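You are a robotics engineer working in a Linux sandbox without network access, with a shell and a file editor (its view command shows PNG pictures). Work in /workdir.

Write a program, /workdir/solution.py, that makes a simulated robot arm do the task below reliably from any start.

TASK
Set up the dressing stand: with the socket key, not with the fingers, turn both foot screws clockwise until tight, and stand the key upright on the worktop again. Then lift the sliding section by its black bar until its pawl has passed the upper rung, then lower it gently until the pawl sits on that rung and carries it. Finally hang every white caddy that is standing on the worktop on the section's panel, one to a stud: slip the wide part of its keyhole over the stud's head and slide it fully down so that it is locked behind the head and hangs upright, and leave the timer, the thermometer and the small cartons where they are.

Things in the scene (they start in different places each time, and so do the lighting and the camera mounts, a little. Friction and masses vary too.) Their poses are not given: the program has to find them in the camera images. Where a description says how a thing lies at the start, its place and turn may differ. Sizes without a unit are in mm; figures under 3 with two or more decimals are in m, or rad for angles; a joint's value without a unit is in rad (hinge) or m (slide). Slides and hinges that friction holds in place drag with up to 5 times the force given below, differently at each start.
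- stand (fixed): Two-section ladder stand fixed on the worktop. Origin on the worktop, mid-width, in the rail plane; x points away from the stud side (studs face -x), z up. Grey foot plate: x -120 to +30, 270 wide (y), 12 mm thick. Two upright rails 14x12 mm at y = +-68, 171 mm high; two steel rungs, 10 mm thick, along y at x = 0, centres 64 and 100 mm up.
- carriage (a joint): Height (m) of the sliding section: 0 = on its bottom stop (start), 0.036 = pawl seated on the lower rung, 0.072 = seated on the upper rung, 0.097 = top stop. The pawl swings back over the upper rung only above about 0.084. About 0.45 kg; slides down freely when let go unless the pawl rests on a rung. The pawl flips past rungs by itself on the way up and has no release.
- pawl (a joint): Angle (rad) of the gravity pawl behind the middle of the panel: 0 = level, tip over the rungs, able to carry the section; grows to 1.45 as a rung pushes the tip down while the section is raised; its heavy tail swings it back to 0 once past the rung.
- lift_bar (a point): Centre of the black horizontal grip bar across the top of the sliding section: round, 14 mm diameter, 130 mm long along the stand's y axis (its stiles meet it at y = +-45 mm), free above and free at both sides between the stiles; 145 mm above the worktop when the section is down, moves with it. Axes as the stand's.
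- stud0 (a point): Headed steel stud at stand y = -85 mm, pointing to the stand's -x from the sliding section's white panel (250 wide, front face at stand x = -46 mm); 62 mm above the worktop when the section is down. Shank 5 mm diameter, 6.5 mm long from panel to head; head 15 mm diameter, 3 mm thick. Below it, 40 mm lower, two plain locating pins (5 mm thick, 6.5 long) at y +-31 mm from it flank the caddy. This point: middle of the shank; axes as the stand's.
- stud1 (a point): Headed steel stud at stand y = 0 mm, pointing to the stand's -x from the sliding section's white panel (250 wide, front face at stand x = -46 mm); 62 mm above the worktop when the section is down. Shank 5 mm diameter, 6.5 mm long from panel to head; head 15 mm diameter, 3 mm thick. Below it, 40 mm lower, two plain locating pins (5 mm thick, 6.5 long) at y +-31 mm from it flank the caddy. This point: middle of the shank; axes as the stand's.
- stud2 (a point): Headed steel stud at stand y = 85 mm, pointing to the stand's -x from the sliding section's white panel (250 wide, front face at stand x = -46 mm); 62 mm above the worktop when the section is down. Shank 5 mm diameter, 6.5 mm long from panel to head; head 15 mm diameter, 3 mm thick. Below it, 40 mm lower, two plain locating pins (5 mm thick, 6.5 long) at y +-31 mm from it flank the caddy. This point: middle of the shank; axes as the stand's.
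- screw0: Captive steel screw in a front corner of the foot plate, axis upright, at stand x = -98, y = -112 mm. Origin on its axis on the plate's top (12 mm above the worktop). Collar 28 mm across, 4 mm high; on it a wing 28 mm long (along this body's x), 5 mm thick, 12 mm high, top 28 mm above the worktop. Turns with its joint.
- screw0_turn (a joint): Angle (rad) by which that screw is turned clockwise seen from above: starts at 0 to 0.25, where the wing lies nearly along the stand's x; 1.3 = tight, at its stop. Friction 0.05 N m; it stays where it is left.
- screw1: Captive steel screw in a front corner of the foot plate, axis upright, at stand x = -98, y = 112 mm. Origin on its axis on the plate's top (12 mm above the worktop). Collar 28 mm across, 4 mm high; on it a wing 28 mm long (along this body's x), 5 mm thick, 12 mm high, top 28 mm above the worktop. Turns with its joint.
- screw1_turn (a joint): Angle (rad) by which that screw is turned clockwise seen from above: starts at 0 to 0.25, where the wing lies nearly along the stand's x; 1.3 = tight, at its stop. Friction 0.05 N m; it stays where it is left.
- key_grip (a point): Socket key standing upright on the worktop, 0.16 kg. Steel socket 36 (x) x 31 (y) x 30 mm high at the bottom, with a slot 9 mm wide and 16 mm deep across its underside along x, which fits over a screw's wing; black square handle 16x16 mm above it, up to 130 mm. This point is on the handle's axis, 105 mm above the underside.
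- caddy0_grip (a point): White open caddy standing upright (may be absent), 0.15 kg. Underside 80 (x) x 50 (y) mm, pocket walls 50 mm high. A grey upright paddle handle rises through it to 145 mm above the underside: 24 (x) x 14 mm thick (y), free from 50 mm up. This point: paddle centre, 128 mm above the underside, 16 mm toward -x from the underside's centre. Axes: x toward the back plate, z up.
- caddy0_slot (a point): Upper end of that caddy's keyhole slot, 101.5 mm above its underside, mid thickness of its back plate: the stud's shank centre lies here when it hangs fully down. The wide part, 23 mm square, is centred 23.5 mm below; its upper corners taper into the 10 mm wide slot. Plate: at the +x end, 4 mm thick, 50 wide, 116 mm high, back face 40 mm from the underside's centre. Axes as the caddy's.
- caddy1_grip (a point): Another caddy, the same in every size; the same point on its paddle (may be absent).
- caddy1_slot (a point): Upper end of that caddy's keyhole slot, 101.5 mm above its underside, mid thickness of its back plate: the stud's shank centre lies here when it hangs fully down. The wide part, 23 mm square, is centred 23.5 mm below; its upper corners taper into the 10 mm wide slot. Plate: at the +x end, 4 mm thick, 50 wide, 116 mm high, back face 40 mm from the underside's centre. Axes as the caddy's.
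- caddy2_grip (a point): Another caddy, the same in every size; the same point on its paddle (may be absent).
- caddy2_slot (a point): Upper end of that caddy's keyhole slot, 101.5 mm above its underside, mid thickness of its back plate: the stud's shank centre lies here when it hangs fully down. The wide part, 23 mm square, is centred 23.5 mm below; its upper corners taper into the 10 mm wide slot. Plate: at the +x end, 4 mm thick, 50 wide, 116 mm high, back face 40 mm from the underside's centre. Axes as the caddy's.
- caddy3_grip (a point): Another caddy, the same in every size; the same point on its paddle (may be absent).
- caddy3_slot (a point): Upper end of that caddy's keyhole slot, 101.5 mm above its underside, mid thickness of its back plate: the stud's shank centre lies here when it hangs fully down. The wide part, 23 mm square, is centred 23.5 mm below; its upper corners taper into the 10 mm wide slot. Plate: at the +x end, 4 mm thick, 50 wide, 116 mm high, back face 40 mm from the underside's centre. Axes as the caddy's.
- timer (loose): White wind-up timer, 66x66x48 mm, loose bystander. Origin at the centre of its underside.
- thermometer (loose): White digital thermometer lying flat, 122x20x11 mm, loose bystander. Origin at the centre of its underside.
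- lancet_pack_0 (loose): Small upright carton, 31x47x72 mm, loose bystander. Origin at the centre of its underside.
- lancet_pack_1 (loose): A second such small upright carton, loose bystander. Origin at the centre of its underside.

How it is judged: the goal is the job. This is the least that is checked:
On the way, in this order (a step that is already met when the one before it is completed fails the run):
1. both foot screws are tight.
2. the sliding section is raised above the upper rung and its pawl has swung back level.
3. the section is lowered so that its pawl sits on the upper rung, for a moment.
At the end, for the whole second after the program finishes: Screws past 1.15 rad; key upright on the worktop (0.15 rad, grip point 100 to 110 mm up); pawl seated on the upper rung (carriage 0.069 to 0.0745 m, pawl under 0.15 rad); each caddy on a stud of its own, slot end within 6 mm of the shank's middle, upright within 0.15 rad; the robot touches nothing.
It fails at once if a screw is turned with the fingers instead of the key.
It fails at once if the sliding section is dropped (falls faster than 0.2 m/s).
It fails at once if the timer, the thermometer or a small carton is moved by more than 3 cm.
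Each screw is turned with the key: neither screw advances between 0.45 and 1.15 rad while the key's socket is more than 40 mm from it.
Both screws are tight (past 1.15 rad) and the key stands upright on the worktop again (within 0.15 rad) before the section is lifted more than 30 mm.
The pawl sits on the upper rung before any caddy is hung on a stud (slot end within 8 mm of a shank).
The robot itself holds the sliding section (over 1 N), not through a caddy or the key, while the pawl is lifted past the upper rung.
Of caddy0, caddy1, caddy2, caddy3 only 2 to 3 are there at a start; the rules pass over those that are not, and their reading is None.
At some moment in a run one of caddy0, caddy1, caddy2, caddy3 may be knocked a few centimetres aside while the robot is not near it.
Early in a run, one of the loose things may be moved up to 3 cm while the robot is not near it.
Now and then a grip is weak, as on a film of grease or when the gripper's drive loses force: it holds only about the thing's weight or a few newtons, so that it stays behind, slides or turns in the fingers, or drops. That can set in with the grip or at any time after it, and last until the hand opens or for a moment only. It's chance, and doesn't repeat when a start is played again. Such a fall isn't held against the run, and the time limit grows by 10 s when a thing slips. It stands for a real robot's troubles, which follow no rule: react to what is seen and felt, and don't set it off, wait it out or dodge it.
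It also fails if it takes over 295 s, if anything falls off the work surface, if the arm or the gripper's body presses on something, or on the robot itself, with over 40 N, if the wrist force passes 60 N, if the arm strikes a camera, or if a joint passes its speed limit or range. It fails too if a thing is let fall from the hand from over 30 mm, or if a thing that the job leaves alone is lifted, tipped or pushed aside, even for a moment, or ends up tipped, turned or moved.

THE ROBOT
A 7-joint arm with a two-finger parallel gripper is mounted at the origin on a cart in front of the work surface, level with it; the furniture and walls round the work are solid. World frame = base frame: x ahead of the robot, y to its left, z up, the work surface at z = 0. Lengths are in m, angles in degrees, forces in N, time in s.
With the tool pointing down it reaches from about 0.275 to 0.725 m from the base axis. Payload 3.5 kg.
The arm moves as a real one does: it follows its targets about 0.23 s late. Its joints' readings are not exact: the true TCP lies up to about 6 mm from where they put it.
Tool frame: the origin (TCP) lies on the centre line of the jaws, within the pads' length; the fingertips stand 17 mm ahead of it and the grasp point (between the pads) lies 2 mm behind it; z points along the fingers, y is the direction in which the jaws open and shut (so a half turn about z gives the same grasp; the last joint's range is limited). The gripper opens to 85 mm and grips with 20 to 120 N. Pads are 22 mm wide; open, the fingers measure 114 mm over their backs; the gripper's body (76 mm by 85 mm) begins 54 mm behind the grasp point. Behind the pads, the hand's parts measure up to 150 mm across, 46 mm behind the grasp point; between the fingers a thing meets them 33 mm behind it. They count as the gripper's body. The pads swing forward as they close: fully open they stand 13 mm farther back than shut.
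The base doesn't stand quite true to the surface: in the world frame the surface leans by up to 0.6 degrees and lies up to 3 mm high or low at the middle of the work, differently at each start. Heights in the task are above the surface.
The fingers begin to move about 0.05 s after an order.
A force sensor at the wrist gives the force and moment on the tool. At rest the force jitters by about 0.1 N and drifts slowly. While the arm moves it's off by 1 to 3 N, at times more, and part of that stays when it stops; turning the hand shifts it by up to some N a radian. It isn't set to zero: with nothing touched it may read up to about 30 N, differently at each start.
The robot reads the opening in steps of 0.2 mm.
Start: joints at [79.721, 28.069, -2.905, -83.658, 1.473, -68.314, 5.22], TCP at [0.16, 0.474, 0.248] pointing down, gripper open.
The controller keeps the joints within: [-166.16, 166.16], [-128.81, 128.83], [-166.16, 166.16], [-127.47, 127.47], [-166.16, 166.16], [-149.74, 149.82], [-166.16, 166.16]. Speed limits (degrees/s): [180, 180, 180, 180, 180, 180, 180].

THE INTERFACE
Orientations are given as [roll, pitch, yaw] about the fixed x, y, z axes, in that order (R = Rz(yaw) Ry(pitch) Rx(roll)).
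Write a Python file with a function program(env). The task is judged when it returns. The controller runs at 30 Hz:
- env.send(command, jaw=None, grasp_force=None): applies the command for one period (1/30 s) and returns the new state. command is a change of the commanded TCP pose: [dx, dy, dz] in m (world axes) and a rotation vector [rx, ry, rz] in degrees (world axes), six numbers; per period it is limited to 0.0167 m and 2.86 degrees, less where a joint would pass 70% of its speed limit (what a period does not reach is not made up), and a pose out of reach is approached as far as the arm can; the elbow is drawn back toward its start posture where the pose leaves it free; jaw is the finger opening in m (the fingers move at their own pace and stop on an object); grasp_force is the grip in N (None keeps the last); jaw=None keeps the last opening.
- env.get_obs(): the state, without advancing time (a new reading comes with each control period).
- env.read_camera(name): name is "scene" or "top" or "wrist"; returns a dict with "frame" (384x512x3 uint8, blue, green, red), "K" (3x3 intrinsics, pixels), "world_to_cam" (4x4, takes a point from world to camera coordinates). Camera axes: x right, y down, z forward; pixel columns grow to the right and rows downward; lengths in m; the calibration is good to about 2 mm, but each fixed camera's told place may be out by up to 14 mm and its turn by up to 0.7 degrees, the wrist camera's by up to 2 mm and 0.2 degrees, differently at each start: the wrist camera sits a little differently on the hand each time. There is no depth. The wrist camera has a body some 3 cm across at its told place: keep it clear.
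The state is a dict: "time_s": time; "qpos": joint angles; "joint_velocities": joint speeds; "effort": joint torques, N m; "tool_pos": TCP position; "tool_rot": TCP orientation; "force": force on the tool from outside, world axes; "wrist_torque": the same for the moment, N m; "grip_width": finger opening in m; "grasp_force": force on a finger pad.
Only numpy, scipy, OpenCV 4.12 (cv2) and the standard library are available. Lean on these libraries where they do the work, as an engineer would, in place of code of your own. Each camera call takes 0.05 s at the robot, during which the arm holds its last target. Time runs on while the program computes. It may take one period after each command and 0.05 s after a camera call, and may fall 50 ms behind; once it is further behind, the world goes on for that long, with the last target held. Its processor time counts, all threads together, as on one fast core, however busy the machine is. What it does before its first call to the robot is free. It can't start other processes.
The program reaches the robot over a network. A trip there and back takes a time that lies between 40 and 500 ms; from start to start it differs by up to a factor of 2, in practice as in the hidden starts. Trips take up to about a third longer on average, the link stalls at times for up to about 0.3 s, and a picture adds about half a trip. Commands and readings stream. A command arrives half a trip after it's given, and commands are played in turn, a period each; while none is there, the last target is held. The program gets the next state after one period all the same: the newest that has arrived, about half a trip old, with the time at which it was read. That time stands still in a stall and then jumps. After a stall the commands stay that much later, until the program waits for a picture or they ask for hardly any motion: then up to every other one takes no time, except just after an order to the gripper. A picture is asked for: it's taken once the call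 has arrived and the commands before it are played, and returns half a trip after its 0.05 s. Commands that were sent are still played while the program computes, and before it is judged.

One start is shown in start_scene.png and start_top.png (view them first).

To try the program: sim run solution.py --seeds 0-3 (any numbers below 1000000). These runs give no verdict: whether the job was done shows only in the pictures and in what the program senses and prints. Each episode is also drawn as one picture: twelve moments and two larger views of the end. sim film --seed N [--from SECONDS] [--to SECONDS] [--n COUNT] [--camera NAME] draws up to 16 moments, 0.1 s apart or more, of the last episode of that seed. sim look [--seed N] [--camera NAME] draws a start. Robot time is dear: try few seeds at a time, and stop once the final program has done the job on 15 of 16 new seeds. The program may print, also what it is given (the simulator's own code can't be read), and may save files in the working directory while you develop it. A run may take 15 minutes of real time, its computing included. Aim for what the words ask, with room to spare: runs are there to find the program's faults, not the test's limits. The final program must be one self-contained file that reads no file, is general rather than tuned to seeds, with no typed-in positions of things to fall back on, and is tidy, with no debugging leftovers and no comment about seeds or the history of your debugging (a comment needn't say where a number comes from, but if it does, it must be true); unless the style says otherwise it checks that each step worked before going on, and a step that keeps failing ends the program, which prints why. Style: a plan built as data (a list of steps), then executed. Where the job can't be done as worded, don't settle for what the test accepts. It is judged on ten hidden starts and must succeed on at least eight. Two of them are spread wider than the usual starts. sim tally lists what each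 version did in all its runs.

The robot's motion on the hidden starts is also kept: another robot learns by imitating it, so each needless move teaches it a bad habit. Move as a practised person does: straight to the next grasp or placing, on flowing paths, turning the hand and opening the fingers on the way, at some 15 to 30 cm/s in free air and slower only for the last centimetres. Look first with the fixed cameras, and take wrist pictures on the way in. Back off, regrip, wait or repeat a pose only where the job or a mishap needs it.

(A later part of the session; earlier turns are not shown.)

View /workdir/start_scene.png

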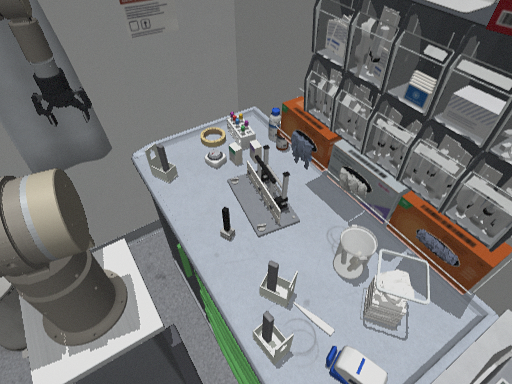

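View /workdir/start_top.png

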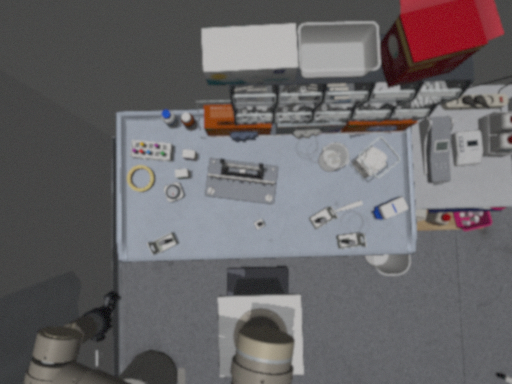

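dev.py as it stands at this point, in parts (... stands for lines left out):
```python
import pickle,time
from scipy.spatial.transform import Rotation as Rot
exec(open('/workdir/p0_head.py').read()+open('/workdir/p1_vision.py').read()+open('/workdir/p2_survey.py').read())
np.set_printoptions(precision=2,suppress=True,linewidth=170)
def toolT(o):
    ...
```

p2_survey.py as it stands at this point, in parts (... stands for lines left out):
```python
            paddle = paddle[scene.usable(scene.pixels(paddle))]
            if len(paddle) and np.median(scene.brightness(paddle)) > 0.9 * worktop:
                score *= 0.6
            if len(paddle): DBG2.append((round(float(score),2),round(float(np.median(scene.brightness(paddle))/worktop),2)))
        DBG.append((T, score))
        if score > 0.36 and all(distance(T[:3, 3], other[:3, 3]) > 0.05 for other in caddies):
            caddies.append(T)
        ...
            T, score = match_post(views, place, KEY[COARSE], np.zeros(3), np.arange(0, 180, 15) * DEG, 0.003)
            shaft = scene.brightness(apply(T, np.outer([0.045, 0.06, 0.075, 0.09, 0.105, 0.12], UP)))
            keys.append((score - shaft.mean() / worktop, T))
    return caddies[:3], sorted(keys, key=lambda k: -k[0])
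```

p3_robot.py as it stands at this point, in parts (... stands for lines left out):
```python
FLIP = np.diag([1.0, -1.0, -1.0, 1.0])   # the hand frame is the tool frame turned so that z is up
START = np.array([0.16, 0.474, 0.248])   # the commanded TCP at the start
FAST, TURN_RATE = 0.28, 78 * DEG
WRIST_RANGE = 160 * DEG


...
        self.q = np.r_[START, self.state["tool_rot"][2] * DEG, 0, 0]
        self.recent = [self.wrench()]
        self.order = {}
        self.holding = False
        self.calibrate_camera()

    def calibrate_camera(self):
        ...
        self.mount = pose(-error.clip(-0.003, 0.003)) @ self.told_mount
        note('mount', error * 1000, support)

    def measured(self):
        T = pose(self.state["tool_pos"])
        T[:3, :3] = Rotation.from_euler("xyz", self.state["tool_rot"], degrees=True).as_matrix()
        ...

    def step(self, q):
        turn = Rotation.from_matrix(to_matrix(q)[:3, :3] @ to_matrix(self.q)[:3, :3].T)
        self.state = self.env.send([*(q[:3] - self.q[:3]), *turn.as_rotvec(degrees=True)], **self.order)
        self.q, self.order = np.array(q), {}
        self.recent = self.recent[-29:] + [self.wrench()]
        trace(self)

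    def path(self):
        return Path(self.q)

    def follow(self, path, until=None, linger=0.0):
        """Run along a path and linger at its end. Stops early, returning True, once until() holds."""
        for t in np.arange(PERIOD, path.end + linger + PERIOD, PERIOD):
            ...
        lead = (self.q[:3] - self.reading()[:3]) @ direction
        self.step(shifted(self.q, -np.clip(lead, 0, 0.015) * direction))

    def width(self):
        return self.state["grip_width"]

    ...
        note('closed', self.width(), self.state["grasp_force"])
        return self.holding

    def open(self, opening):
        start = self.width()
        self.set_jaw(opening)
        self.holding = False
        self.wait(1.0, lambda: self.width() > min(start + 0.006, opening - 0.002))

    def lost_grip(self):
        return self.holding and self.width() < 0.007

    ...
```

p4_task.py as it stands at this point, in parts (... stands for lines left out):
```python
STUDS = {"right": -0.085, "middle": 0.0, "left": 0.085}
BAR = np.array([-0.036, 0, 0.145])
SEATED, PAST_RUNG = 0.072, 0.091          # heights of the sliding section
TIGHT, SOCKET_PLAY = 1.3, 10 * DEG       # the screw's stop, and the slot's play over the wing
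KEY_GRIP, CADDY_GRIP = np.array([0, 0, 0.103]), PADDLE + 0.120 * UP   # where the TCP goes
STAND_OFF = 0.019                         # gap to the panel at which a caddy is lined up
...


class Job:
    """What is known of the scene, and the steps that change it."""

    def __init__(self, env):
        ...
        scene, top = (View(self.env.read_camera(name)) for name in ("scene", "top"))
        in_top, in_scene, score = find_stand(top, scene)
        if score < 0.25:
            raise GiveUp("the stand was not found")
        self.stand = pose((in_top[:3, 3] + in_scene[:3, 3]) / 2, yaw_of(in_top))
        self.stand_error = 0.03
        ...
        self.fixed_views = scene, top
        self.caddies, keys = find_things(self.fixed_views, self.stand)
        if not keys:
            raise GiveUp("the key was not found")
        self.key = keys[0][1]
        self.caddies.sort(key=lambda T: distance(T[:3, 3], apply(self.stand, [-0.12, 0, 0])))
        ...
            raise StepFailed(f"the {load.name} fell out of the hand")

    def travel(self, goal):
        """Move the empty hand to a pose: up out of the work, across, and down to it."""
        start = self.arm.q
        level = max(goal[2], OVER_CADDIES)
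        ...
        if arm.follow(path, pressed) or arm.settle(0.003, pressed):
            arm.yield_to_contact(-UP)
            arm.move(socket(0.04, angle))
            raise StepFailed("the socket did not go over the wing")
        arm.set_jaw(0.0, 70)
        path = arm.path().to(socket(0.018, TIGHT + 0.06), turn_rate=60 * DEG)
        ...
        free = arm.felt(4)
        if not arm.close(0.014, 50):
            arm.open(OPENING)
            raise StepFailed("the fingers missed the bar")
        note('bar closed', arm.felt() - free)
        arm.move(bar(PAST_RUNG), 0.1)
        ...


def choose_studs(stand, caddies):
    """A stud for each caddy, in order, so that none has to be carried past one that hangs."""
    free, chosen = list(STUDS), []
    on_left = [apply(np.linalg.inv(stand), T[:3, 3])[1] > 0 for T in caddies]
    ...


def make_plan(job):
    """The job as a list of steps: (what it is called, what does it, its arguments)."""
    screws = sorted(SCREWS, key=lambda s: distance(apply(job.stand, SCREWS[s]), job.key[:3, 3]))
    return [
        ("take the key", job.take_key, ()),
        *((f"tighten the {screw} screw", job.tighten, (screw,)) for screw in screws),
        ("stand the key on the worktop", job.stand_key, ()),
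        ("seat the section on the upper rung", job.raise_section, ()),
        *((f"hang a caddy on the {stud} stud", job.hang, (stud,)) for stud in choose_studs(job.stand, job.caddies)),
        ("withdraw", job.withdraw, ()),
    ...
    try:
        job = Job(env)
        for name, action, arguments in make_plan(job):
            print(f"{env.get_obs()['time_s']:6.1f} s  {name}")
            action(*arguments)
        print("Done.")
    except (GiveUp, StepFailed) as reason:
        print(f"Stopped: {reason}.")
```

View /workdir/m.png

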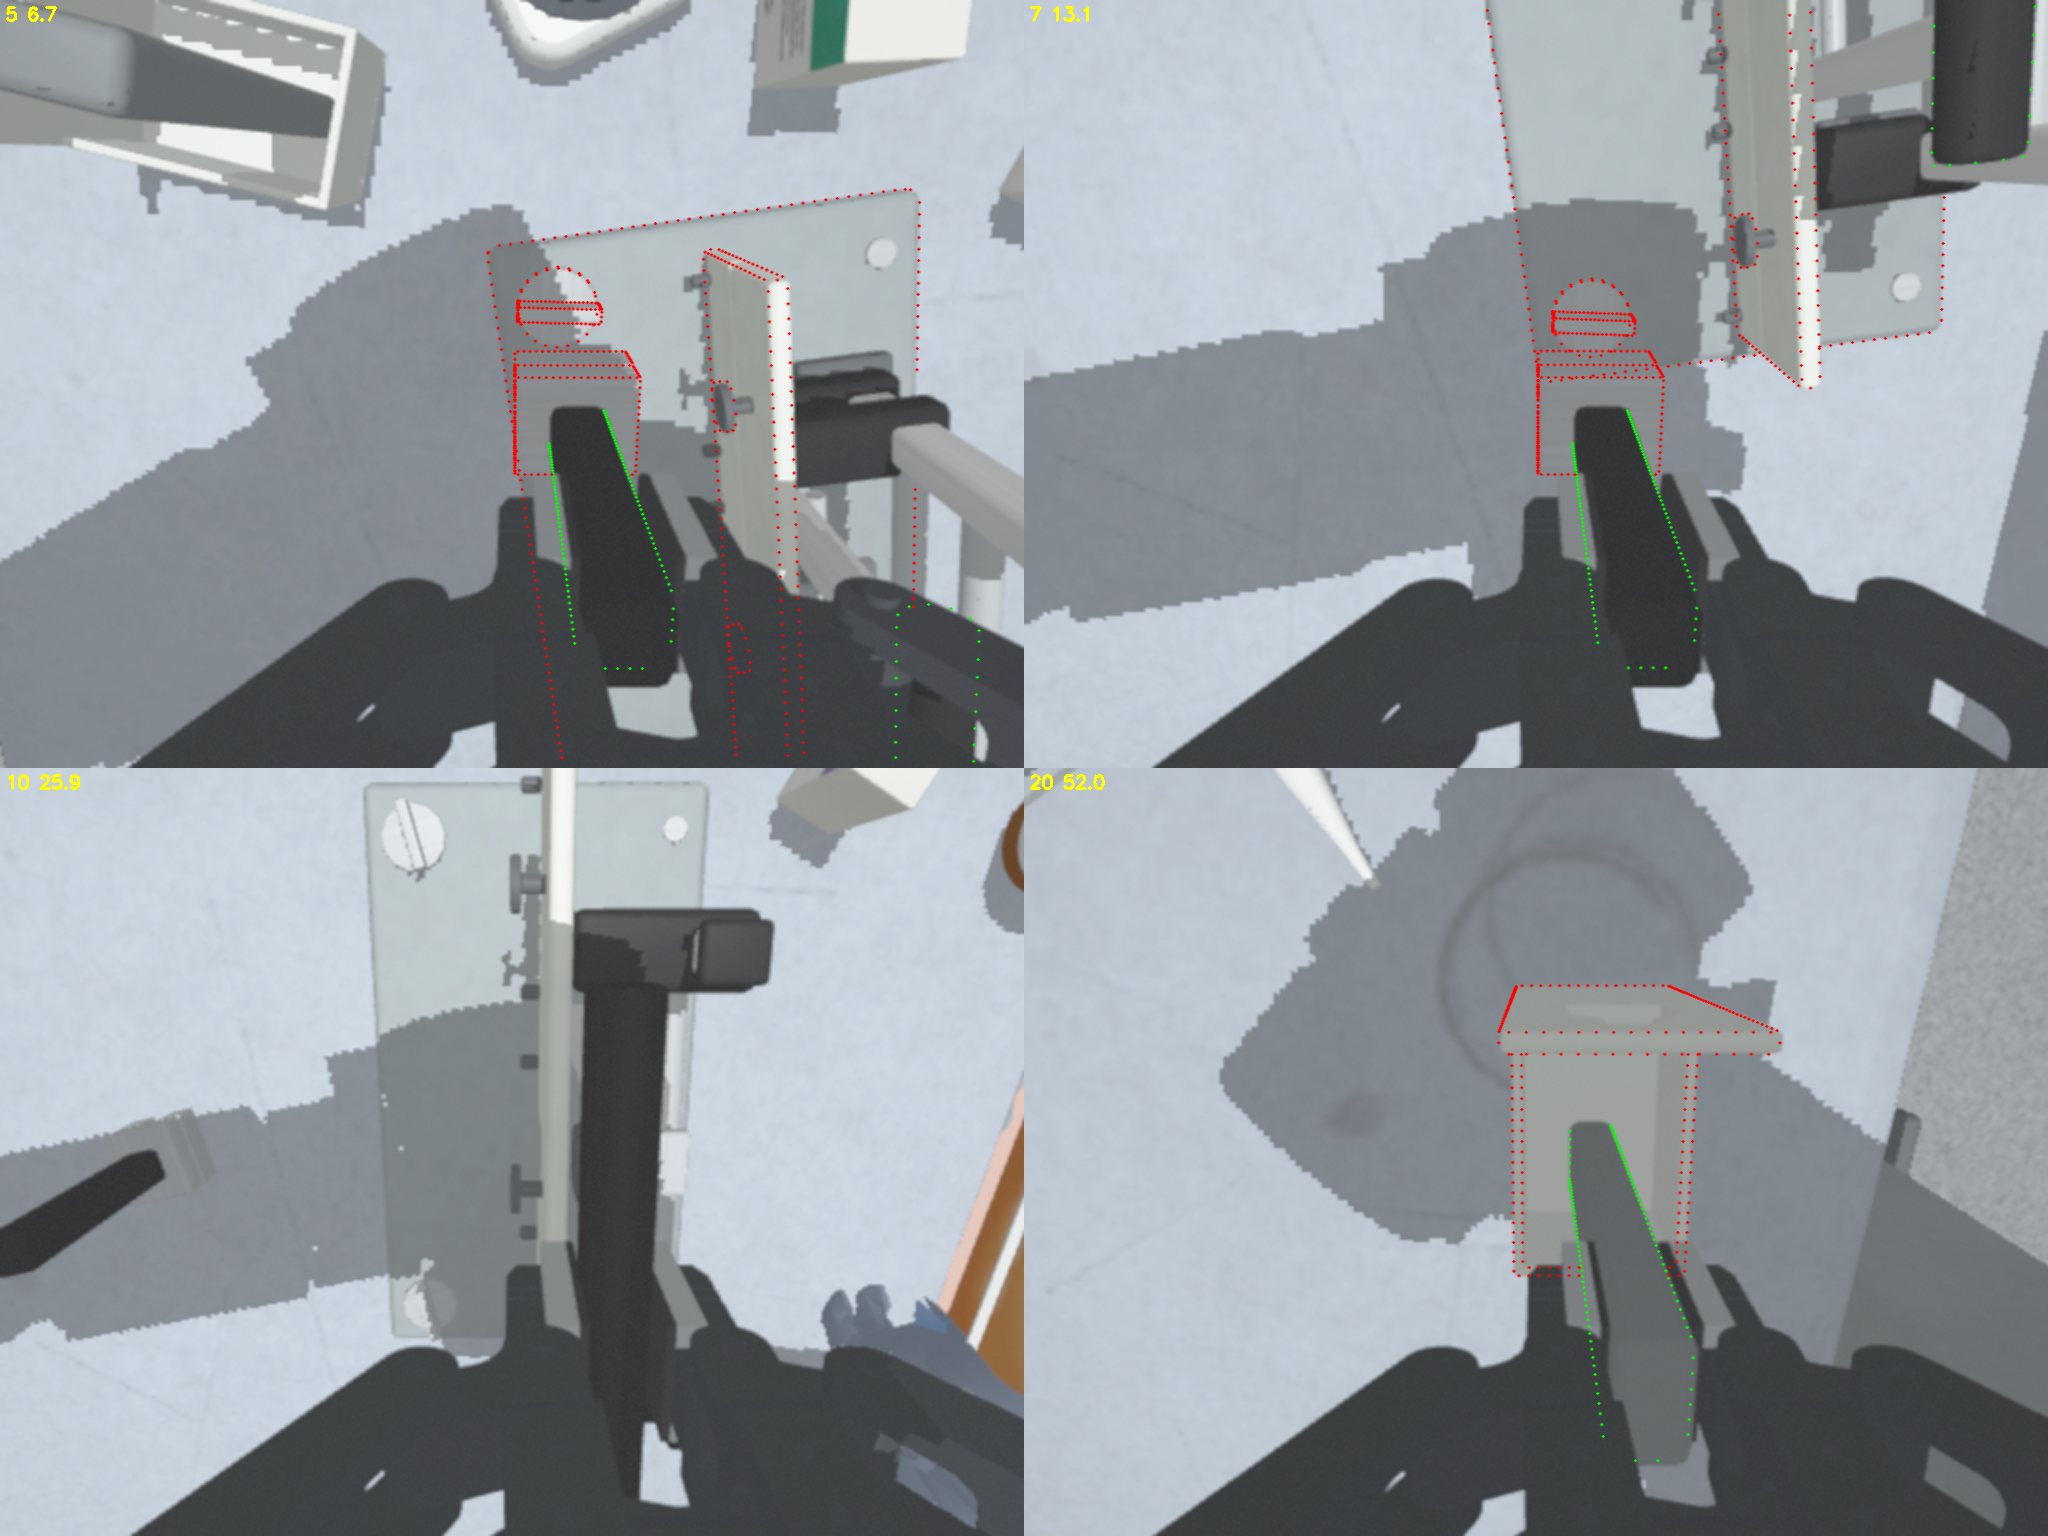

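```bash
cd /workdir; python3 - <<'E'
s=open('p1_vision.py').read()
s=s.replace("""    s.box((-18, 18), (-15, 15), (16, 30))
    for side in (-1, 1):
""","""    s.box((-18, 18), (-15, 15), (16, 30))
    for side in (-1, 1):
        s.edge((8 * side, -4, 30.3), (8 * side, 4, 30.3), (side, 0, 0), -UP, dark=True, weight=2)
        s.edge((-4, 8 * side, 30.3), (4, 8 * side, 30.3), (0, side, 0), -UP, dark=True, weight=2)
""")
s=s.replace("""convexHull(corners.round().astype(np.int32)), 0)
""","""convexHull(corners.round().astype(np.int32)), 0)
        self.fields = {}
""")
s=s.replace("""        found = cv2.remap(self.field(blur), u / w""","""        if not len(points):
            return np.zeros(len(offsets))
        found = cv2.remap(self.field(blur), u / w""")
s=s.replace("    def search(self",'''    def score(self, shape, T):
        """Mean edge support of the part of the shape that can be seen at T."""
        _, uv, _, _, weight = self.edges(shape, T)
        share = weight[self.usable(uv)].sum() / max(weight.sum(), 1)
        return self.scores(shape, T, np.zeros((1, 3)), 0)[0] / max(share, 0.3)

    def search(self''')
s=s.replace("        self.fields = {}\n\n    def projection","        self.plain_field = None\n        self.fields = {}\n\n    def projection")
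a=s.index("    def field(self"); b=s.index("    def scores(self")
s=s[:a]+'''    def field(self, blur):
        """Per pixel: edge direction (doubled angle) and direction toward the light, both saturating."""
        if self.plain_field is None:
            smooth = cv2.GaussianBlur(self.colour, (0, 0), 0.7)
            gx, gy = (list(cv2.split(cv2.Sobel(smooth, -1, *d, scale=1 / 8))) for d in ((1, 0), (0, 1)))
            gain = 100 / (smooth[..., 0] + 20)
            gx[0], gy[0] = gx[0] * gain, gy[0] * gain
            xx, yy, xy = (sum(p * q for p, q in zip(a, b)) for a, b in ((gx, gx), (gy, gy), (gx, gy)))
            power = xx + yy + 2.0 ** 2
            peak = np.sqrt(power / cv2.dilate(power, np.ones((3, 3))))
            plain, signed = peak / power, peak / np.sqrt(gx[0] ** 2 + gy[0] ** 2 + 10.0 ** 2)
            self.plain_field = cv2.merge([(xx - yy) * plain, 2 * xy * plain, gx[0] * signed, gy[0] * signed])
        if blur not in self.fields:
            field = cv2.copyTo(self.plain_field, self.clear)
            self.fields[blur] = cv2.GaussianBlur(field, (0, 0), blur) * (1 + blur ** 2) ** 0.5 if blur else field
        return self.fields[blur]

'''+s[b:]
s=s.replace("STAND_SKETCH = stand_shape(30, 0)","STAND_SKETCH = stand_shape(30, 0)\nSECTION = section_shape(Shape(5), 0).done()")
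a=s.index("def stand_shape"); b=s.index("def wing_shape")
s=s[:a]+'''def section_shape(s, height):
    """Add the sliding section, raised by `height` mm, to a shape."""
    s.box((-46, -40.5), (-125, 125), (14 + height, 82 + height), radius=1)
    s.cylinder((-36, 0, 145 + height), 1, 7, 130, dark=True)
    for y in (-85, 0, 85):
        s.cylinder((-54, y, 62 + height), 0, 7.5, 3, outline=True, weight=1.5)
    for side in (-1, 1):
        s.solid((-40, 12), (57 * side, 80 * side), (12 + height, 60 + height))
    return s


def stand_shape(spacing, height):
    s = section_shape(Shape(spacing), height)
    s.box((-120, 30), (-135, 135), (0, 12), radius=2.4, outline=True, weight=0.7)
    for side in (-1, 1):
        s.cylinder((-98, 112 * side, 14), 2, 14, 4, weight=1.5)
        s.box((-9, 9), (60 * side, 76 * side), (167, 171), radius=1.5, dark=True)
        s.solid((-7, 7), (62 * side, 74 * side), (12, 164))
    return s.done()


'''+s[b:]
open('p1_vision.py','w').write(s)

s=open('p2_survey.py').read()
s=s.replace("            if len(paddle): DBG2.append((round(float(score),2),round(float(np.median(scene.brightness(paddle))/worktop),2)))\n","")
s=s.replace("    return caddies[:3], sorted(keys, key=lambda k: -k[0])","    return caddies[:3], [T for _, T in sorted(keys, key=lambda k: -k[0])]")
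open('p2_survey.py','w').write(s)

s=open('p3_robot.py').read()
a=s.index("    def follow(self"); b=s.index("    def width(self")
s=s[:a]+'''    def follow(self, path, until=None, linger=0.0, careful=False):
        """Run along a path and linger at its end. Stops early, returning True, once until() holds.

        A careful move does not go on blind: it holds still while the link brings no new readings.
        """
        t = 0.0
        while t < path.end + linger:
            if not (careful and 2 <= self.stale < 15):
                t += PERIOD
            self.step(path.at(t))
            if until and until():
                return True
        return False

    def move(self, goal, speed=FAST):
        self.follow(self.path().to(goal, speed))

    def wait(self, seconds, until=None):
        return self.follow(self.path(), until, seconds)

    def lag(self):
        return np.linalg.norm(self.reading()[:3] - self.q[:3])

    def settle(self, tolerance):
        """Let the arm catch up with its target in free air."""
        if not self.wait(1.5, lambda: self.lag() < tolerance and abs(self.reading()[3] - self.q[3]) < 6 * DEG):
            self.q[:4] = self.reading()[:4]   # the target was out of reach: go on from where the arm is

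    def press(self, path, direction, rest, force, linger=0.45):
        """Follow a path until something resists it in a direction, then ease off. Returns whether it did."""
        met = self.follow(path, lambda: (rest - self.felt())[:3] @ direction > force, linger, careful=True)
        if met:
            lead = (self.q[:3] - self.reading()[:3]) @ direction
            self.step(shifted(self.q, -np.clip(lead + 0.0003, 0, 0.05) * direction))
        return met

'''+s[b:]
s=s.replace("""        self.state = self.env.send([*(q[:3] - self.q[:3]), *turn.as_rotvec(degrees=True)], **self.order)
        self.q, self.order = np.array(q), {}
""","""        change = np.r_[q[:3] - self.q[:3], turn.as_rotvec(degrees=True)]
        parts = int(max(np.linalg.norm(change[:3]) / 0.016, np.linalg.norm(change[3:]) / 2.8)) + 1
        before = self.state["time_s"]
        for _ in range(parts):
            self.state = self.env.send(list(change / parts), **self.order)
            self.order = {}
        self.q = np.array(q)
        self.stale = self.stale + 1 if self.state["time_s"] == before else 0
""")
s=s.replace("        self.holding = False\n        self.calib","        self.stale = 0            # periods since the last new reading\n        self.holding = False\n        self.calib")
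a=s.index("    def open(self"); b=s.index("    def lost_grip")
s=s[:a]+'''    def open(self):
        """Open the fingers, and return as soon as they have let go."""
        start = self.width()
        self.set_jaw(OPENING)
        self.holding = False
        if not self.wait(1.5, lambda: self.width() > min(start + 0.002, OPENING - 0.002)):
            raise GiveUp("the fingers do not open")

'''+s[b:]
s=s.replace("WRIST_RANGE = 160 * DEG","WRIST_RANGE = 163 * DEG                  # of the last joint, either way\nOPENING = 0.042")
s=s.replace("""    def measured(self""","""    def reachable_yaw(self, yaw):
        \"\"\"The nearest yaw that the last joint allows at the present place.\"\"\"
        middle = self.reading()[3] + self.state["qpos"][6] * DEG
        return np.clip(yaw, middle - WRIST_RANGE, middle + WRIST_RANGE)

    def measured(self""")
open('p3_robot.py','w').write(s)
E
cat > p4_task.py <<'E'

# ------------------------------------------------------------------------------------- the job

SCREWS = {"right": np.array([-0.098, -0.112, 0.012]), "left": np.array([-0.098, 0.112, 0.012])}
STUDS = {"right": -0.085, "middle": 0.0, "left": 0.085}
BAR = np.array([-0.036, 0, 0.145])
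SEATED, PAST_RUNG = 0.072, 0.092      # heights of the sliding section
TIGHT, SOCKET_PLAY = 1.3, 10 * DEG    # the screw's stop, and the slot's play over the wing
KEYHOLE_DROP = 0.0235                 # from the wide part of the keyhole to the slot's end
STAND_OFF = 0.019                     # gap to the panel at which a caddy is lined up
LIGHT_GRIP, FIRM_GRIP = 28, 70        # N; in a light grip a jammed thing slides before forces grow
CREEP = 0.006                         # m/s into an expected contact
UPRIGHT = [0.01, 0.01, 0.004, 0.004, 0.004, 0.1]   # how far a standing thing may stray in a fit
TRIES = 4


def note(*a):
    print('   ', *[np.round(np.array(x, float), 3) if not isinstance(x, str) else x for x in a])


def trace(arm):
    pass


def sh(T):
    return np.r_[T[:3, 3] * 1000, Rotation.from_matrix(T[:3, :3]).as_euler('xyz', degrees=True)].round(1)


class Thing:
    """Something that the hand carries, and where it was last known to stand."""

    def __init__(self, T):
        self.T = T
        self.dropped = False

    @property
    def place(self):
        return self.T[:3, 3]

    @property
    def outline(self):
        return self.T, *self.half


class Key(Thing):
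    name, shapes = "key", KEY
    half, height, thickness = (0.02, 0.02), 0.13, 0.016
    grip = 0.103 * UP        # where the TCP goes
    look_from = 0.195        # TCP height
    carry_height = 0.04      # of the underside, to clear the screws


class Caddy(Thing):
    name, shapes = "caddy", CADDY
    half, height, thickness = (0.04, 0.025), 0.145, 0.014
    grip = PADDLE + 0.12 * UP
    look_from = 0.21
    carry_height = 0.08      # of the underside, to clear the timer and the cartons


class Job:
    """What is known of the scene, and the steps that change it."""

    def __init__(self, env):
        self.env = env
        self.arm = Arm(env)
        self.section = 0          # height of the sliding section, mm
        self.wings = dict.fromkeys(SCREWS, 0.125)
        self.hung = []            # names of the studs in use
        self.in_hand = None       # pose of the carried thing in the hand frame
        self.survey()

    # ---- looking with the fixed cameras

    def survey(self):
        """Find the stand, the key and the caddies."""
        scene, top = (View(self.env.read_camera(name)) for name in ("scene", "top"))
        in_top, in_scene, score = find_stand(top, scene)
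        if score < 0.25:
            raise GiveUp("the stand was not found")
        self.stand = pose((in_top[:3, 3] + in_scene[:3, 3]) / 2, yaw_of(in_top))
        self.stand_is_rough = True
        for view, T in ((scene, in_scene), (top, in_top)):
            view.camera = pose(self.stand[:3, 3] - T[:3, 3]) @ view.camera
        self.first_views = {"scene": scene, "top": top}
        caddies, keys = find_things((scene, top), self.stand)
        if not keys:
            raise GiveUp("the key was not found")
        self.key = Key(keys[0])
        self.caddies = sorted(map(Caddy, caddies), key=lambda c: distance(c.place, self.in_front()))
        note('survey', sh(self.stand), sh(self.key.T), *[sh(c.T) for c in self.caddies])

    def in_front(self, y=0.0):
        """The place before the panel where a caddy is lined up."""
        return apply(self.stand, [-0.102 - STAND_OFF, y, 0])

    def fixed_view(self, name):
        view = View(self.env.read_camera(name))
        view.camera = self.first_views[name].camera
        return view

    def track_caddies(self):
        """See from above whether a caddy has been knocked aside."""
        if not self.caddies:
            return
        top, shape = self.fixed_view("top"), CADDY[COARSE]
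        for caddy in self.caddies:
            _, here = top.search(shape, caddy.T, [0], grid(0.016, 0.004), 1)
            if here < 0.38:
                T, there = top.search(shape, caddy.T, np.arange(-36, 37, 12) * DEG, grid(0.09, 0.005), 1)
                taken = any(distance(T[:3, 3], c.place) < 0.05 for c in self.caddies if c is not caddy)
                note('track', here, there, sh(caddy.T), sh(T), taken)
                if there > max(0.38, here + 0.1) and not taken:
                    caddy.T = T

    # ---- looking with the wrist camera

    def update_stand(self, view):
        """Measure the stand anew. Returns whether that worked."""
        coarse, fine = STAND[self.section]
        if view.usable(view.edges(coarse, self.stand)[1]).sum() < 20:
            return False
        if self.stand_is_rough:
            T, _ = view.search(coarse, self.stand, np.arange(-3, 3.1, 1.5) * DEG, grid(0.03, 0.003), 2)
            starts = [view.search(coarse, T, [0], grid(0.005, 0.001) + z * UP, 1)[0] for z in (-0.005, 0, 0.005)]
        else:
            starts = [self.stand, view.search(coarse, self.stand, [0], grid(0.009, 0.001), 1)[0]]
        lean = 0.008 if self.stand_is_rough else 0.003
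        fits = [view.fit(fine, T, [0.01, 0.01, 0.004, lean, lean, 0.03]) for T in starts]
        T, support = max(fits, key=lambda fit: fit[1])
        note('stand', sh(T), [f[1] for f in fits])
        if support < 0.45:
            return False
        if self.stand_is_rough:   # the fixed cameras are out by about as much everywhere
            correction = pose(T[:3, 3] - self.stand[:3, 3])
            for thing in self.caddies + ([] if self.arm.holding else [self.key]):
                thing.T = correction @ thing.T
            for fixed in self.first_views.values():
                fixed.camera = correction @ fixed.camera
        self.stand, self.stand_is_rough = T, False
        return True

    def wing_angle(self, view, screw):
        """How far a screw is turned, or None if that cannot be seen."""
        angles = np.arange(-0.08, 1.42, 0.04)
        base = self.stand @ pose(SCREWS[screw])
        scores = np.array([view.scores(WING, base @ pose(yaw=-a), grid(0.001, 0.0005), 0).max() for a in angles])
        T, support = view.fit(WING, base @ pose(yaw=-angles[scores.argmax()]), [0.0006] * 3 + [0.001, 0.001, 0.1],
                              widths=(1.2, 0.8, 0.6))
        note('wing', screw, angles[scores.argmax()], scores.max(), scores[np.abs(angles-angles[scores.argmax()])>.3].max(), sh(np.linalg.inv(base) @ T), support)
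        return -yaw_of(np.linalg.inv(base) @ T) if scores.max() > 0.15 else None

    def section_height(self, view, heights):
        """Which of some heights (m) the sliding section is at."""
        scores = view.scores(SECTION, self.stand, np.outer(heights, self.stand[:3, 2]), 1)
        note('section', heights[scores.argmax()], scores.max(), np.median(scores))
        return heights[scores.argmax()]

    def find_standing(self, view, thing):
        """Look for an upright thing near its last place. Returns its pose and how clear the match is."""
        coarse, fine = thing.shapes
        square = isinstance(thing, Key)
        near = (0.035, np.arange(0, 90, 10)) if square else (0.035, np.arange(-24, 25, 8))
        wide = (0.1, np.arange(0, 90 if square else 360, 10))
        found = []
        for reach, turns in (near, wide):
            T, _ = view.search(coarse, thing.T, turns * DEG, grid(reach, 0.004), 2.5)
            T, _ = view.search(coarse, T, np.arange(-6, 7, 3) * DEG, grid(0.005, 0.00125), 1)
            fits = [view.fit(fine, T @ pose(yaw=turn), UPRIGHT)[0] for turn in (0, np.pi / 2)[:1 + square]]
            note('standing', sh(fits[0]), [view.score(fine, T) for T in fits], 'guess', sh(thing.T))
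            found += [(T, view.score(fine, T)) for T in fits
                      if all(distance(T[:3, 3], c.place) > 0.04 for c in self.caddies if c is not thing)]
            if found and max(score for _, score in found) > (0.38 if square else 0.48):
                break
        return max(found, key=lambda f: f[1], default=(thing.T, 0.0))

    def measure_load(self, view, hand, thing):
        """Measure how a thing sits in the fingers. Returns how far it has slipped (inf if unseen)."""
        coarse, fine = thing.shapes
        along_pads, along_jaws = np.abs(self.in_hand[:2, :3])   # in the thing's own axes
        spread = np.r_[0.003 * along_pads + 0.001 * along_jaws + 0.001 * UP, 0.004 + 0.01 * along_jaws]
        near = np.array([(x, y, 0) for x in np.arange(-4, 4.1, 0.8) for y in (-1, 0, 1)]) * MM
        T, _ = view.search(coarse, hand @ self.in_hand, [0], near @ hand[:3, :3].T, 1)
        fits = [view.fit(fine, T, spread)]
        far = np.array([(x, 0, z) for x in np.arange(-9, 9.1, 1) for z in np.arange(-36, 8.1, 2)]) * MM
        swings = [0] if fits[0][1] > thing.sure_support else np.arange(-24, 25, 3) * DEG
        T, _ = max((view.search(coarse, hand @ to_matrix([0, 0, 0, 0, 0, swing]) @ self.in_hand, [0],
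                                far @ hand[:3, :3].T, 1) for swing in swings), key=lambda f: f[1])
        if np.linalg.norm(T[:3, 3] - fits[0][0][:3, 3]) > 0.003 or len(swings) > 1:
            fits.append(view.fit(fine, T, 2 * spread))
        scores = [view.score(fine, T) for T, _ in fits]
        T, support = fits[-1] if scores[-1] > scores[0] + 0.03 else fits[0]
        found = np.linalg.inv(hand) @ T
        note('load', sh(found), scores, [f[1] for f in fits], 'was', sh(self.in_hand))
        if support < 0.4:
            return np.inf
        slip = np.linalg.norm(found[:3, 3] - self.in_hand[:3, 3])
        self.in_hand = found
        return slip

    # ---- moving

    def obstacles(self, carried=None):
        """What stands in the way: outline, height, and the margin to keep."""
        things = [(c.outline, c.height, 0.035) for c in self.caddies if c is not carried]
        things.append(((self.stand @ pose((-0.008, 0, 0)), 0.038, 0.125), max(0.171, 0.152 + self.section * MM), 0.012))
        things += [((self.hanging(stud), *Caddy.half), 0.178, 0.012) for stud in self.hung]
        if carried is not self.key:
            things.append((self.key.outline, self.key.height, 0.015))
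        return things

    def hanging(self, stud):
        """The pose of a caddy that hangs on a stud."""
        return self.stand @ pose((-0.086, STUDS[stud], 0.062 + SEATED - 0.1015))

    def hand_for(self, T, near=None):
        """The hand pose that puts the carried thing at T."""
        return to_vector(T @ np.linalg.inv(self.in_hand), self.arm.q[3] if near is None else near)

    def travel(self, goal):
        """Move the empty hand to a pose: up out of the work, across, and down to it."""
        start = self.arm.q
        line = np.linspace(start[:3], goal[:3], 20)
        level = max([goal[2], 0.19] + [top + 0.04 for outline, top, _ in self.obstacles()
                                       if gap(line, outline).min() < 0.048])
        path = self.arm.path()
        if start[2] < level - 0.005:
            path.to(np.r_[start[:2], level, start[3:]])
        path.to(np.r_[goal[:2], level, goal[3:]], overlap=0.28).to(goal, overlap=0.5)
        self.arm.follow(path)

    def carry(self, thing, goal):
        """Carry a thing to a hand pose on the quickest clear path."""
        arm = self.arm
        start, drop = arm.q, self.stand[2, 3] - self.in_hand[2, 3]
        outward = -self.stand[:3, 0] * [1, 1, 0]
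        paths = []
        for height, swing in itertools.product((thing.carry_height, 0.145, 0.16, 0.195), (0, 0.05, 0.1, 0.16)):
            level = max(height + drop, start[2], goal[2])
            path = arm.path().to(np.r_[start[:2], level, start[3:]])
            above = np.r_[goal[:2], level, goal[3:]]
            if swing:
                path.to(shifted(0.3 * path.goal + 0.7 * above, swing * outward), overlap=0.3)
            path.to(above, overlap=0.35 if swing else 0.3).to(goal, overlap=0.35)
            paths.append((path.end + 4 * height, path))
        corners = [(x * thing.half[0], y * thing.half[1], 0) for x in (-1, -0.5, 0, 0.5, 1) for y in (-1, 0, 1)]
        x, y, _ = apply(self.in_hand, corners).T
        obstacles = self.obstacles(thing)

        def is_clear(path):
            q = path.at(np.linspace(0, path.end, 50))
            c, s = np.cos(q[:, 3:4]), np.sin(q[:, 3:4])
            points = np.stack([q[:, :1] + c * x - s * y, q[:, 1:2] + s * x + c * y, 0 * c * x], axis=2)
            for outline, top, margin in obstacles:
                room = gap(points, outline).min(1)
                needed = min(margin, room[0] - 0.004, room[-1] - 0.004)
                if ((room < needed) & (q[:, 2] - drop < top + 0.01)).any():
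                    return False
            return np.hypot(q[:, 0], q[:, 1]).min() > 0.29

        path = next((path for _, path in sorted(paths, key=lambda p: p[0]) if is_clear(path)), None)
        if path is None:
            raise GiveUp(f"there is no clear way to carry the {thing.name}")
        note('carry', [p for _, p in paths].index(path), path.end)
        arm.follow(path, until=arm.lost_grip)
        self.check_held(thing)

    def check_held(self, thing):
        if self.arm.lost_grip():
            self.give_up_for_lost(thing)

    def give_up_for_lost(self, thing):
        """Note that a thing has fallen below the hand, and fail the step."""
        T = self.arm.measured() @ self.in_hand
        thing.T, thing.dropped = pose(np.r_[T[:2, 3], self.stand[2, 3]], yaw_of(T)), True
        self.arm.open()
        raise StepFailed(f"the {thing.name} fell out of the hand")

    def free_spot(self, thing, near):
        """A clear place on the worktop for a thing, close to `near` and out of the caddies' way."""
        others = [c for c in self.caddies if c is not thing]
        lanes = [np.linspace(c.place, self.in_front(STUDS[stud]), 12)
                 for c, stud in zip(others, choose_studs(self.stand, others, self.hung))]
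        top = self.first_views["top"]
        busy = np.linalg.norm(top.field(0)[..., 2:], axis=2) > 0.25
        radius = np.hypot(*thing.half)
        old = thing.home
        around = grid(radius + 0.035, 0.005)

        def cost(spot):
            if spot is not old:
                plate = (self.stand @ pose((-0.048, 0, 0)), 0.078, 0.135)
                if spot[0] < 0.33 + radius or gap(spot, plate) < radius + 0.015:
                    return np.inf
                if any(gap(spot, outline) < radius + 2 * margin for outline, _, margin in self.obstacles(thing)):
                    return np.inf
                points = spot + around
                for vacated in (old, self.key.home):
                    points = points[np.linalg.norm((points - vacated)[:, :2], axis=1) > 0.045]
                u, v = top.pixels(points).round().astype(int).T
                if busy[v, u].sum() > 3:
                    return np.inf
            blocked = sum(np.linalg.norm((lane - spot)[:, :2], axis=1).min() < radius + 0.075 for lane in lanes)
            return distance(spot, near) + distance(spot, self.in_front()) + 0.3 * blocked

        before_stand = apply(self.stand, grid(0.15, 0.03) + [-0.22, 0, 0])
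        return min([old, *before_stand], key=cost)

    # ---- taking and putting down

    def take(self, thing):
        """Go to a standing thing, look at it, grip it, lift it a little and see that it came along."""
        arm = self.arm
        arm.set_jaw(OPENING)
        place = apply(thing.T, thing.grip)
        if thing is self.key:   # its handle is square, so any quarter turn will do
            middle = yaw_of(self.stand) + 45 * DEG
            yaw = middle + wrap(yaw_of(thing.T) - middle, np.pi / 2)
        else:
            middle = free_yaw(place)
            yaw = middle + np.clip(wrap(yaw_of(thing.T) - middle), -155 * DEG, 155 * DEG)
        self.travel(np.r_[place[:2], thing.look_from + max(thing.place[2], 0), yaw, 0, 0])
        view, _ = arm.look()
        if self.stand_is_rough:
            self.update_stand(view)
        T, score = self.find_standing(view, thing)
        if score < 0.28:
            raise StepFailed(f"no {thing.name} stands where it was expected")
        thing.T, thing.home, thing.dropped = T, T[:3, 3], False

        yaw = arm.q[3] + wrap(yaw_of(T) - arm.q[3], np.pi / 2 if thing is self.key else 2 * np.pi)
        if abs(arm.reachable_yaw(yaw) - yaw) > 25 * DEG:
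            yaw -= np.sign(yaw - arm.q[3]) * 2 * np.pi
        self.in_hand = pose(yaw=yaw_of(T) - yaw) @ pose(-thing.grip)
        goal = np.r_[apply(T, thing.grip), arm.reachable_yaw(yaw), 0, 0]   # the jaws turn it the rest
        path = arm.path().to(np.r_[goal[:2], arm.q[2], goal[3:]]).to(goal, 0.18, overlap=0.4)
        if arm.press(path, -UP, arm.felt(2), 10, linger=0):
            raise StepFailed(f"the fingers met something on the way to the {thing.name}")
        arm.settle(0.005)
        if not arm.close(thing.thickness, LIGHT_GRIP):
            arm.open()
            raise StepFailed(f"the fingers missed the {thing.name}")
        self.lift_out(thing, shifted(arm.q, 0.028 * UP))

    def lift_out(self, thing, goal):
        """Lift a thing straight off its support and see that it came along. If not, let it stand again."""
        arm = self.arm
        before = to_matrix(arm.q) @ self.in_hand
        arm.move(goal)
        arm.wait(0.3, lambda: arm.measured()[2, 3] > goal[2] - 0.024)
        view, hand = arm.look()
        slip = self.measure_load(view, hand, thing)
        if slip > 0.006 or arm.lost_grip():
            thing.T = pose(before[:3, 3], yaw_of(before))
            if np.isfinite(slip) and not arm.lost_grip():
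                self.lower_onto(thing.T)
            arm.open()
            raise StepFailed(f"the {thing.name} slipped in the fingers")
        return view, hand

    def lower_onto(self, T):
        """Lower the carried thing from above T until it is borne."""
        arm = self.arm
        path = arm.path().to(self.hand_for(pose(0.002 * UP) @ T), 0.05)
        path.to(shifted(path.goal, -0.007 * UP), CREEP, overlap=0.1)
        met = arm.press(path, -UP, arm.felt(3), 3)
        note('touch', met, sh(arm.measured() @ self.in_hand), sh(T))

    def put_down(self, thing):
        """Stand the carried thing on a clear part of the worktop and let go."""
        arm = self.arm
        yaw = yaw_of(to_matrix(arm.q) @ self.in_hand)
        spot = self.free_spot(thing, arm.q)
        if spot is thing.home and thing is not self.key:
            yaw = yaw_of(thing.T)
        T = pose(spot)
        T[:3, :3] = self.stand[:3, :3] @ pose(yaw=yaw - yaw_of(self.stand))[:3, :3]
        note('spot', sh(T), apply(np.linalg.inv(self.stand), spot))
        self.carry(thing, self.hand_for(pose(0.012 * UP) @ T, free_yaw(spot)))
        self.lower_onto(T)
        self.check_held(thing)
        thing.T = T
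        arm.open()

    def line_up(self, thing, goal):
        """Carry a thing to goal(), and there measure both it and the stand. Returns the picture."""
        arm = self.arm
        for _ in range(2):
            self.carry(thing, goal())
            arm.settle(0.005)
            view, hand = arm.look()
            self.check_held(thing)
            slip = self.measure_load(view, hand, thing)
            if slip < 0.004:
                view.hide(thing.shapes[FINE].solids, hand @ self.in_hand)
                if not self.update_stand(view):
                    raise StepFailed("the stand is not where it was expected")
                return view
            if np.linalg.norm(self.in_hand[:3, 3] + self.in_hand[:3, :3] @ thing.grip) > 0.012:
                break
        self.put_down(thing)
        raise StepFailed(f"the {thing.name} slipped in the fingers")

    # ---- the steps

    def take_key(self):
        self.take(self.key)

    def tighten(self, screw):
        arm, key = self.arm, self.key
        if not arm.holding:
            self.take(key)
        slot_along_pads = abs(self.in_hand[0, 0]) > 0.7

        def socket(height, angle):
            """The hand pose with the socket `height` above the worktop, over a wing at `angle`."""
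            T = self.stand @ pose(np.r_[SCREWS[screw][:2], height], -angle)
            wanted = yaw_of(T) + (0 if slot_along_pads else np.pi / 2)
            choices = [self.hand_for(T @ pose(yaw=half_turn), wanted) for half_turn in (0, np.pi)]
            return min(choices, key=lambda q: abs(q[3] - wanted))

        def beside():
            """Short of the screw, so that the camera sees its wing past the socket."""
            q = socket(key.carry_height, self.wings[screw])
            return shifted(q, -0.022 * to_matrix(q)[:3, 0])

        angle = self.wing_angle(self.line_up(key, beside), screw)
        if angle is not None:
            self.wings[screw] = angle
        angle, rest = self.wings[screw], arm.felt(4)
        path = arm.path().to(socket(0.033, angle)).to(socket(0.0255, angle), 0.014, overlap=0.1)
        if arm.press(path.to(socket(0.019, angle), 0.03, overlap=0.15), -UP, rest, 5, linger=0.2):
            arm.move(socket(key.carry_height, angle))
            raise StepFailed("the socket did not go over the wing")

        def turned():
            return angle + socket(0.019, angle)[3] - arm.reading()[3]

        drag = [0.0]

        def at_stop():
            torque = arm.felt()[5] - rest[5]
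            if turned() < TIGHT:
                drag.append(torque)
                return torque > 1.0 or abs(arm.width() - key.thickness) > 0.003
            return torque > np.median(drag[-6:]) + 0.15

        arm.set_jaw(0.0, FIRM_GRIP)
        path = arm.path().to(socket(0.019, TIGHT + 0.08), turn_rate=65 * DEG)
        path.to(socket(0.019, TIGHT + SOCKET_PLAY + 6 * DEG), turn_rate=14 * DEG, overlap=0.25)
        stopped = arm.follow(path, at_stop, linger=0.4, careful=True)
        reached = turned()
        note('turned', stopped, reached, np.median(drag[-6:]), arm.felt() - rest, arm.width())
        self.wings[screw] = np.clip(reached - SOCKET_PLAY, angle, TIGHT)
        slack = reached - SOCKET_PLAY / 2
        arm.move(socket(0.019, slack))
        if abs(arm.width() - key.thickness) > 0.003:
            key.T = self.stand @ pose(SCREWS[screw] + 0.004 * UP, -self.wings[screw])
            arm.open()
            raise StepFailed("the key turned in the fingers")
        arm.set_jaw(0.0, LIGHT_GRIP)
        self.lift_out(key, socket(0.045, slack))
        if not (stopped and reached > TIGHT + 0.08):
            raise StepFailed("the screw's stop was not felt")

    def stand_key(self):
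        if not self.arm.holding:
            self.take(self.key)
        self.put_down(self.key)

    def raise_section(self):
        arm = self.arm
        arm.set_jaw(OPENING)
        across = np.pi / 2 * (1 if arm.q[3] > yaw_of(self.stand) else -1)

        def bar(height):
            return to_vector(self.stand @ pose(BAR + (height - 0.005) * UP, across), yaw_of(self.stand) + across)

        self.travel(bar(self.section * MM + 0.068))
        arm.settle(0.006)
        view, _ = arm.look()
        self.section = round(self.section_height(view, np.array([0, 0.036, SEATED])) / MM)
        if not self.update_stand(view):
            raise StepFailed("the stand is not where it was expected")
        if self.section == round(SEATED / MM):
            return
        for screw in SCREWS:
            self.wing_angle(view, screw)
        if arm.press(arm.path().to(bar(self.section * MM - 0.001), 0.18), -UP, arm.felt(2), 10, linger=0):
            raise StepFailed("the fingers met something on the way to the bar")
        arm.settle(0.005)
        free = arm.felt(2)
        if not arm.close(0.014, 35):
            arm.open()
            raise StepFailed("the fingers missed the bar")

        slid = 0.0   # how far the bar has slid down in the fingers
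        for _ in range(2):
            jammed = arm.press(arm.path().to(bar(PAST_RUNG + slid), 0.11), UP, free, 25, linger=0)
            arm.settle(0.004)
            view, hand = arm.look()
            self.section = round(SEATED / MM)
            if arm.lost_grip():
                arm.open()
                raise StepFailed("the bar slid out of the fingers")
            lifted = hand[2, 3] - bar(0)[2]
            height = self.section_height(view, np.arange(lifted - 0.03, lifted + 0.006, MM))
            note('bar top', jammed, lifted, arm.felt(3) - free)
            slid = lifted - height if lifted - height > 0.003 else 0.0
            if PAST_RUNG - slid > 0.087 or height > 0.087 or slid > 0.012:
                break

        for rung in (SEATED, 0.036, 0.0):
            if rung > height:
                continue
            path = arm.path().to(bar(rung + slid + 0.002), 0.05).to(bar(rung + slid - 0.006), CREEP, overlap=0.1)
            borne = arm.press(path, -UP, free, 0.5)
            note('seated', borne, arm.reading()[2] - bar(0)[2], arm.felt() - free)
            if borne or arm.lost_grip():
                break
        else:
            raise GiveUp("nothing was felt to bear the sliding section")
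        clean = not slid and abs(arm.reading()[2] - bar(SEATED)[2]) < 0.003
        arm.open()
        if not clean:
            raise StepFailed("the pawl was not felt to sit on the upper rung")
        self.track_caddies()

    def take_caddy(self):
        self.take(self.caddies[0])

    def hang(self, stud):
        arm, caddy = self.arm, self.caddies[0]
        if not arm.holding:
            self.take(caddy)

        def at_stud(clearance, raised):
            """The hand pose with the caddy `clearance` off the panel and `raised` above where it hangs."""
            return self.hand_for(self.hanging(stud) @ pose((-clearance, 0, raised)), yaw_of(self.stand))

        self.line_up(caddy, lambda: at_stud(STAND_OFF, KEYHOLE_DROP))
        rest, inward = arm.felt(3), self.stand[:3, 0]
        for clearance in (0.0007, -0.0007):
            path = arm.path().to(at_stud(0.012, KEYHOLE_DROP), 0.05)
            path.to(at_stud(clearance, KEYHOLE_DROP), 0.022, overlap=0.15)
            if arm.press(path, inward, rest, 4, linger=0.15):
                note('in', arm.felt() - rest, (arm.reading() - at_stud(0, KEYHOLE_DROP))[:3] * 1000)
                if (at_stud(0, KEYHOLE_DROP) - arm.reading())[:3] @ inward > 0.003:
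                    break
                clearance = (at_stud(0, KEYHOLE_DROP) - arm.q)[:3] @ inward
            path = arm.path().to(at_stud(clearance, 0.0005), 0.03).to(at_stud(clearance, -0.006), CREEP, overlap=0.1)
            borne = arm.press(path, -UP, rest, 3)
            short = arm.reading()[2] - at_stud(0, 0)[2]
            note('down', borne, arm.felt() - rest, (arm.reading() - at_stud(0, 0))[:3] * 1000)
            if (borne and short < 0.003) or arm.lost_grip() or self.is_hanging(stud):
                arm.open()
                if not self.is_hanging(stud):
                    self.give_up_for_lost(caddy)
                self.caddies.remove(caddy)
                self.hung.append(stud)
                self.track_caddies()
                return
            arm.move(at_stud(clearance, KEYHOLE_DROP), 0.05)
        arm.move(at_stud(STAND_OFF, KEYHOLE_DROP), 0.05)
        raise StepFailed("the keyhole did not go over the stud")

    def is_hanging(self, stud):
        """See whether a caddy hangs fully down on a stud below the camera."""
        view, _ = self.arm.look()
        view.hide([np.array([(-0.044, -0.066, 0.138), (-0.028, 0.066, 0.152)]) + SEATED * UP], self.stand)
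        offsets = np.vstack([grid(0.004, 0.001) + z * MM * UP for z in range(-16, 25, 2)])
        T, _ = view.search(CADDY[COARSE], self.hanging(stud), [0], offsets, 1)
        T, support = view.fit(CADDY[FINE], T, [0.003, 0.003, 0.003, 0.02, 0.02, 0.02])
        error = apply(np.linalg.inv(self.hanging(stud)) @ T, [0.038, 0, 0.1015]) - [0.038, 0, 0.1015]
        note('hung', sh(np.linalg.inv(self.hanging(stud)) @ T), error * 1000, support)
        return support > 0.35 and np.abs(error).max() < 0.0055

    def withdraw(self):
        """Lift the hand clear of everything."""
        self.arm.move(shifted(self.arm.q, 0.07 * UP))
        self.arm.settle(0.004)

    def look_for_more(self):
        """Make sure that no caddy was overlooked. Returns the steps for any that was."""
        if len(self.hung) == len(STUDS):
            return []
        caddies, _ = find_things((self.fixed_view("scene"), self.fixed_view("top")), self.stand)
        note('more', *[sh(T) for T in caddies], [d[1] for d in DBG[-20:]])
        self.caddies = [Caddy(T) for T in caddies
                        if all(gap(T[:3, 3], outline) > 0.02 for outline, _, _ in self.obstacles())]
        del self.caddies[len(STUDS) - len(self.hung):]
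        return hanging_steps(self) if self.caddies else []


Key.sure_support, Caddy.sure_support = 0.55, 0.7


def choose_studs(stand, caddies, taken):
    """A stud for each caddy, in order, so that none has to be carried past one that hangs."""
    free, chosen = [stud for stud in STUDS if stud not in taken], []
    on_left = [apply(np.linalg.inv(stand), caddy.place)[1] > 0 for caddy in caddies]
    for i, left in enumerate(on_left):
        from_its_side = free[::-1] if left else free
        chosen.append(from_its_side[on_left[i + 1:].count(left)])
        free.remove(chosen[-1])
    return chosen


def hanging_steps(job):
    steps = []
    for stud in choose_studs(job.stand, job.caddies, job.hung):
        steps += [("take a caddy", job.take_caddy, ()), (f"hang it on the {stud} stud", job.hang, (stud,))]
    return steps + [("withdraw", job.withdraw, ()), ("look for caddies left standing", job.look_for_more, ())]


def make_plan(job):
    """The job as a list of steps: (what it is called, what does it, its arguments)."""
    screws = sorted(SCREWS, key=lambda screw: distance(apply(job.stand, SCREWS[screw]), job.key.place))
    return [
        ("take the key", job.take_key, ()),
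        *((f"tighten the {screw} screw", job.tighten, (screw,)) for screw in screws),
        ("stand the key on the worktop", job.stand_key, ()),
        ("seat the section on the upper rung", job.raise_section, ()),
        *hanging_steps(job),
    ]


def execute(plan, env):
    """Do the steps in turn. A step that fails is tried again; one may return further steps."""
    while plan:
        name, action, arguments = plan.pop(0)
        for _ in range(TRIES):
            print(f"{env.get_obs()['time_s']:6.1f} s  {name}")
            try:
                plan = (action(*arguments) or []) + plan
                break
            except StepFailed as failure:
                print(f"          failed: {failure}")
        else:
            raise GiveUp(f"could not {name} in {TRIES} tries")


def program(env):
    try:
        execute(make_plan(Job(env)), env)
        print("Done.")
    except GiveUp as reason:
        print(f"Stopped: {reason}.")
E
bash go.sh 1-3; cat log.txt
```

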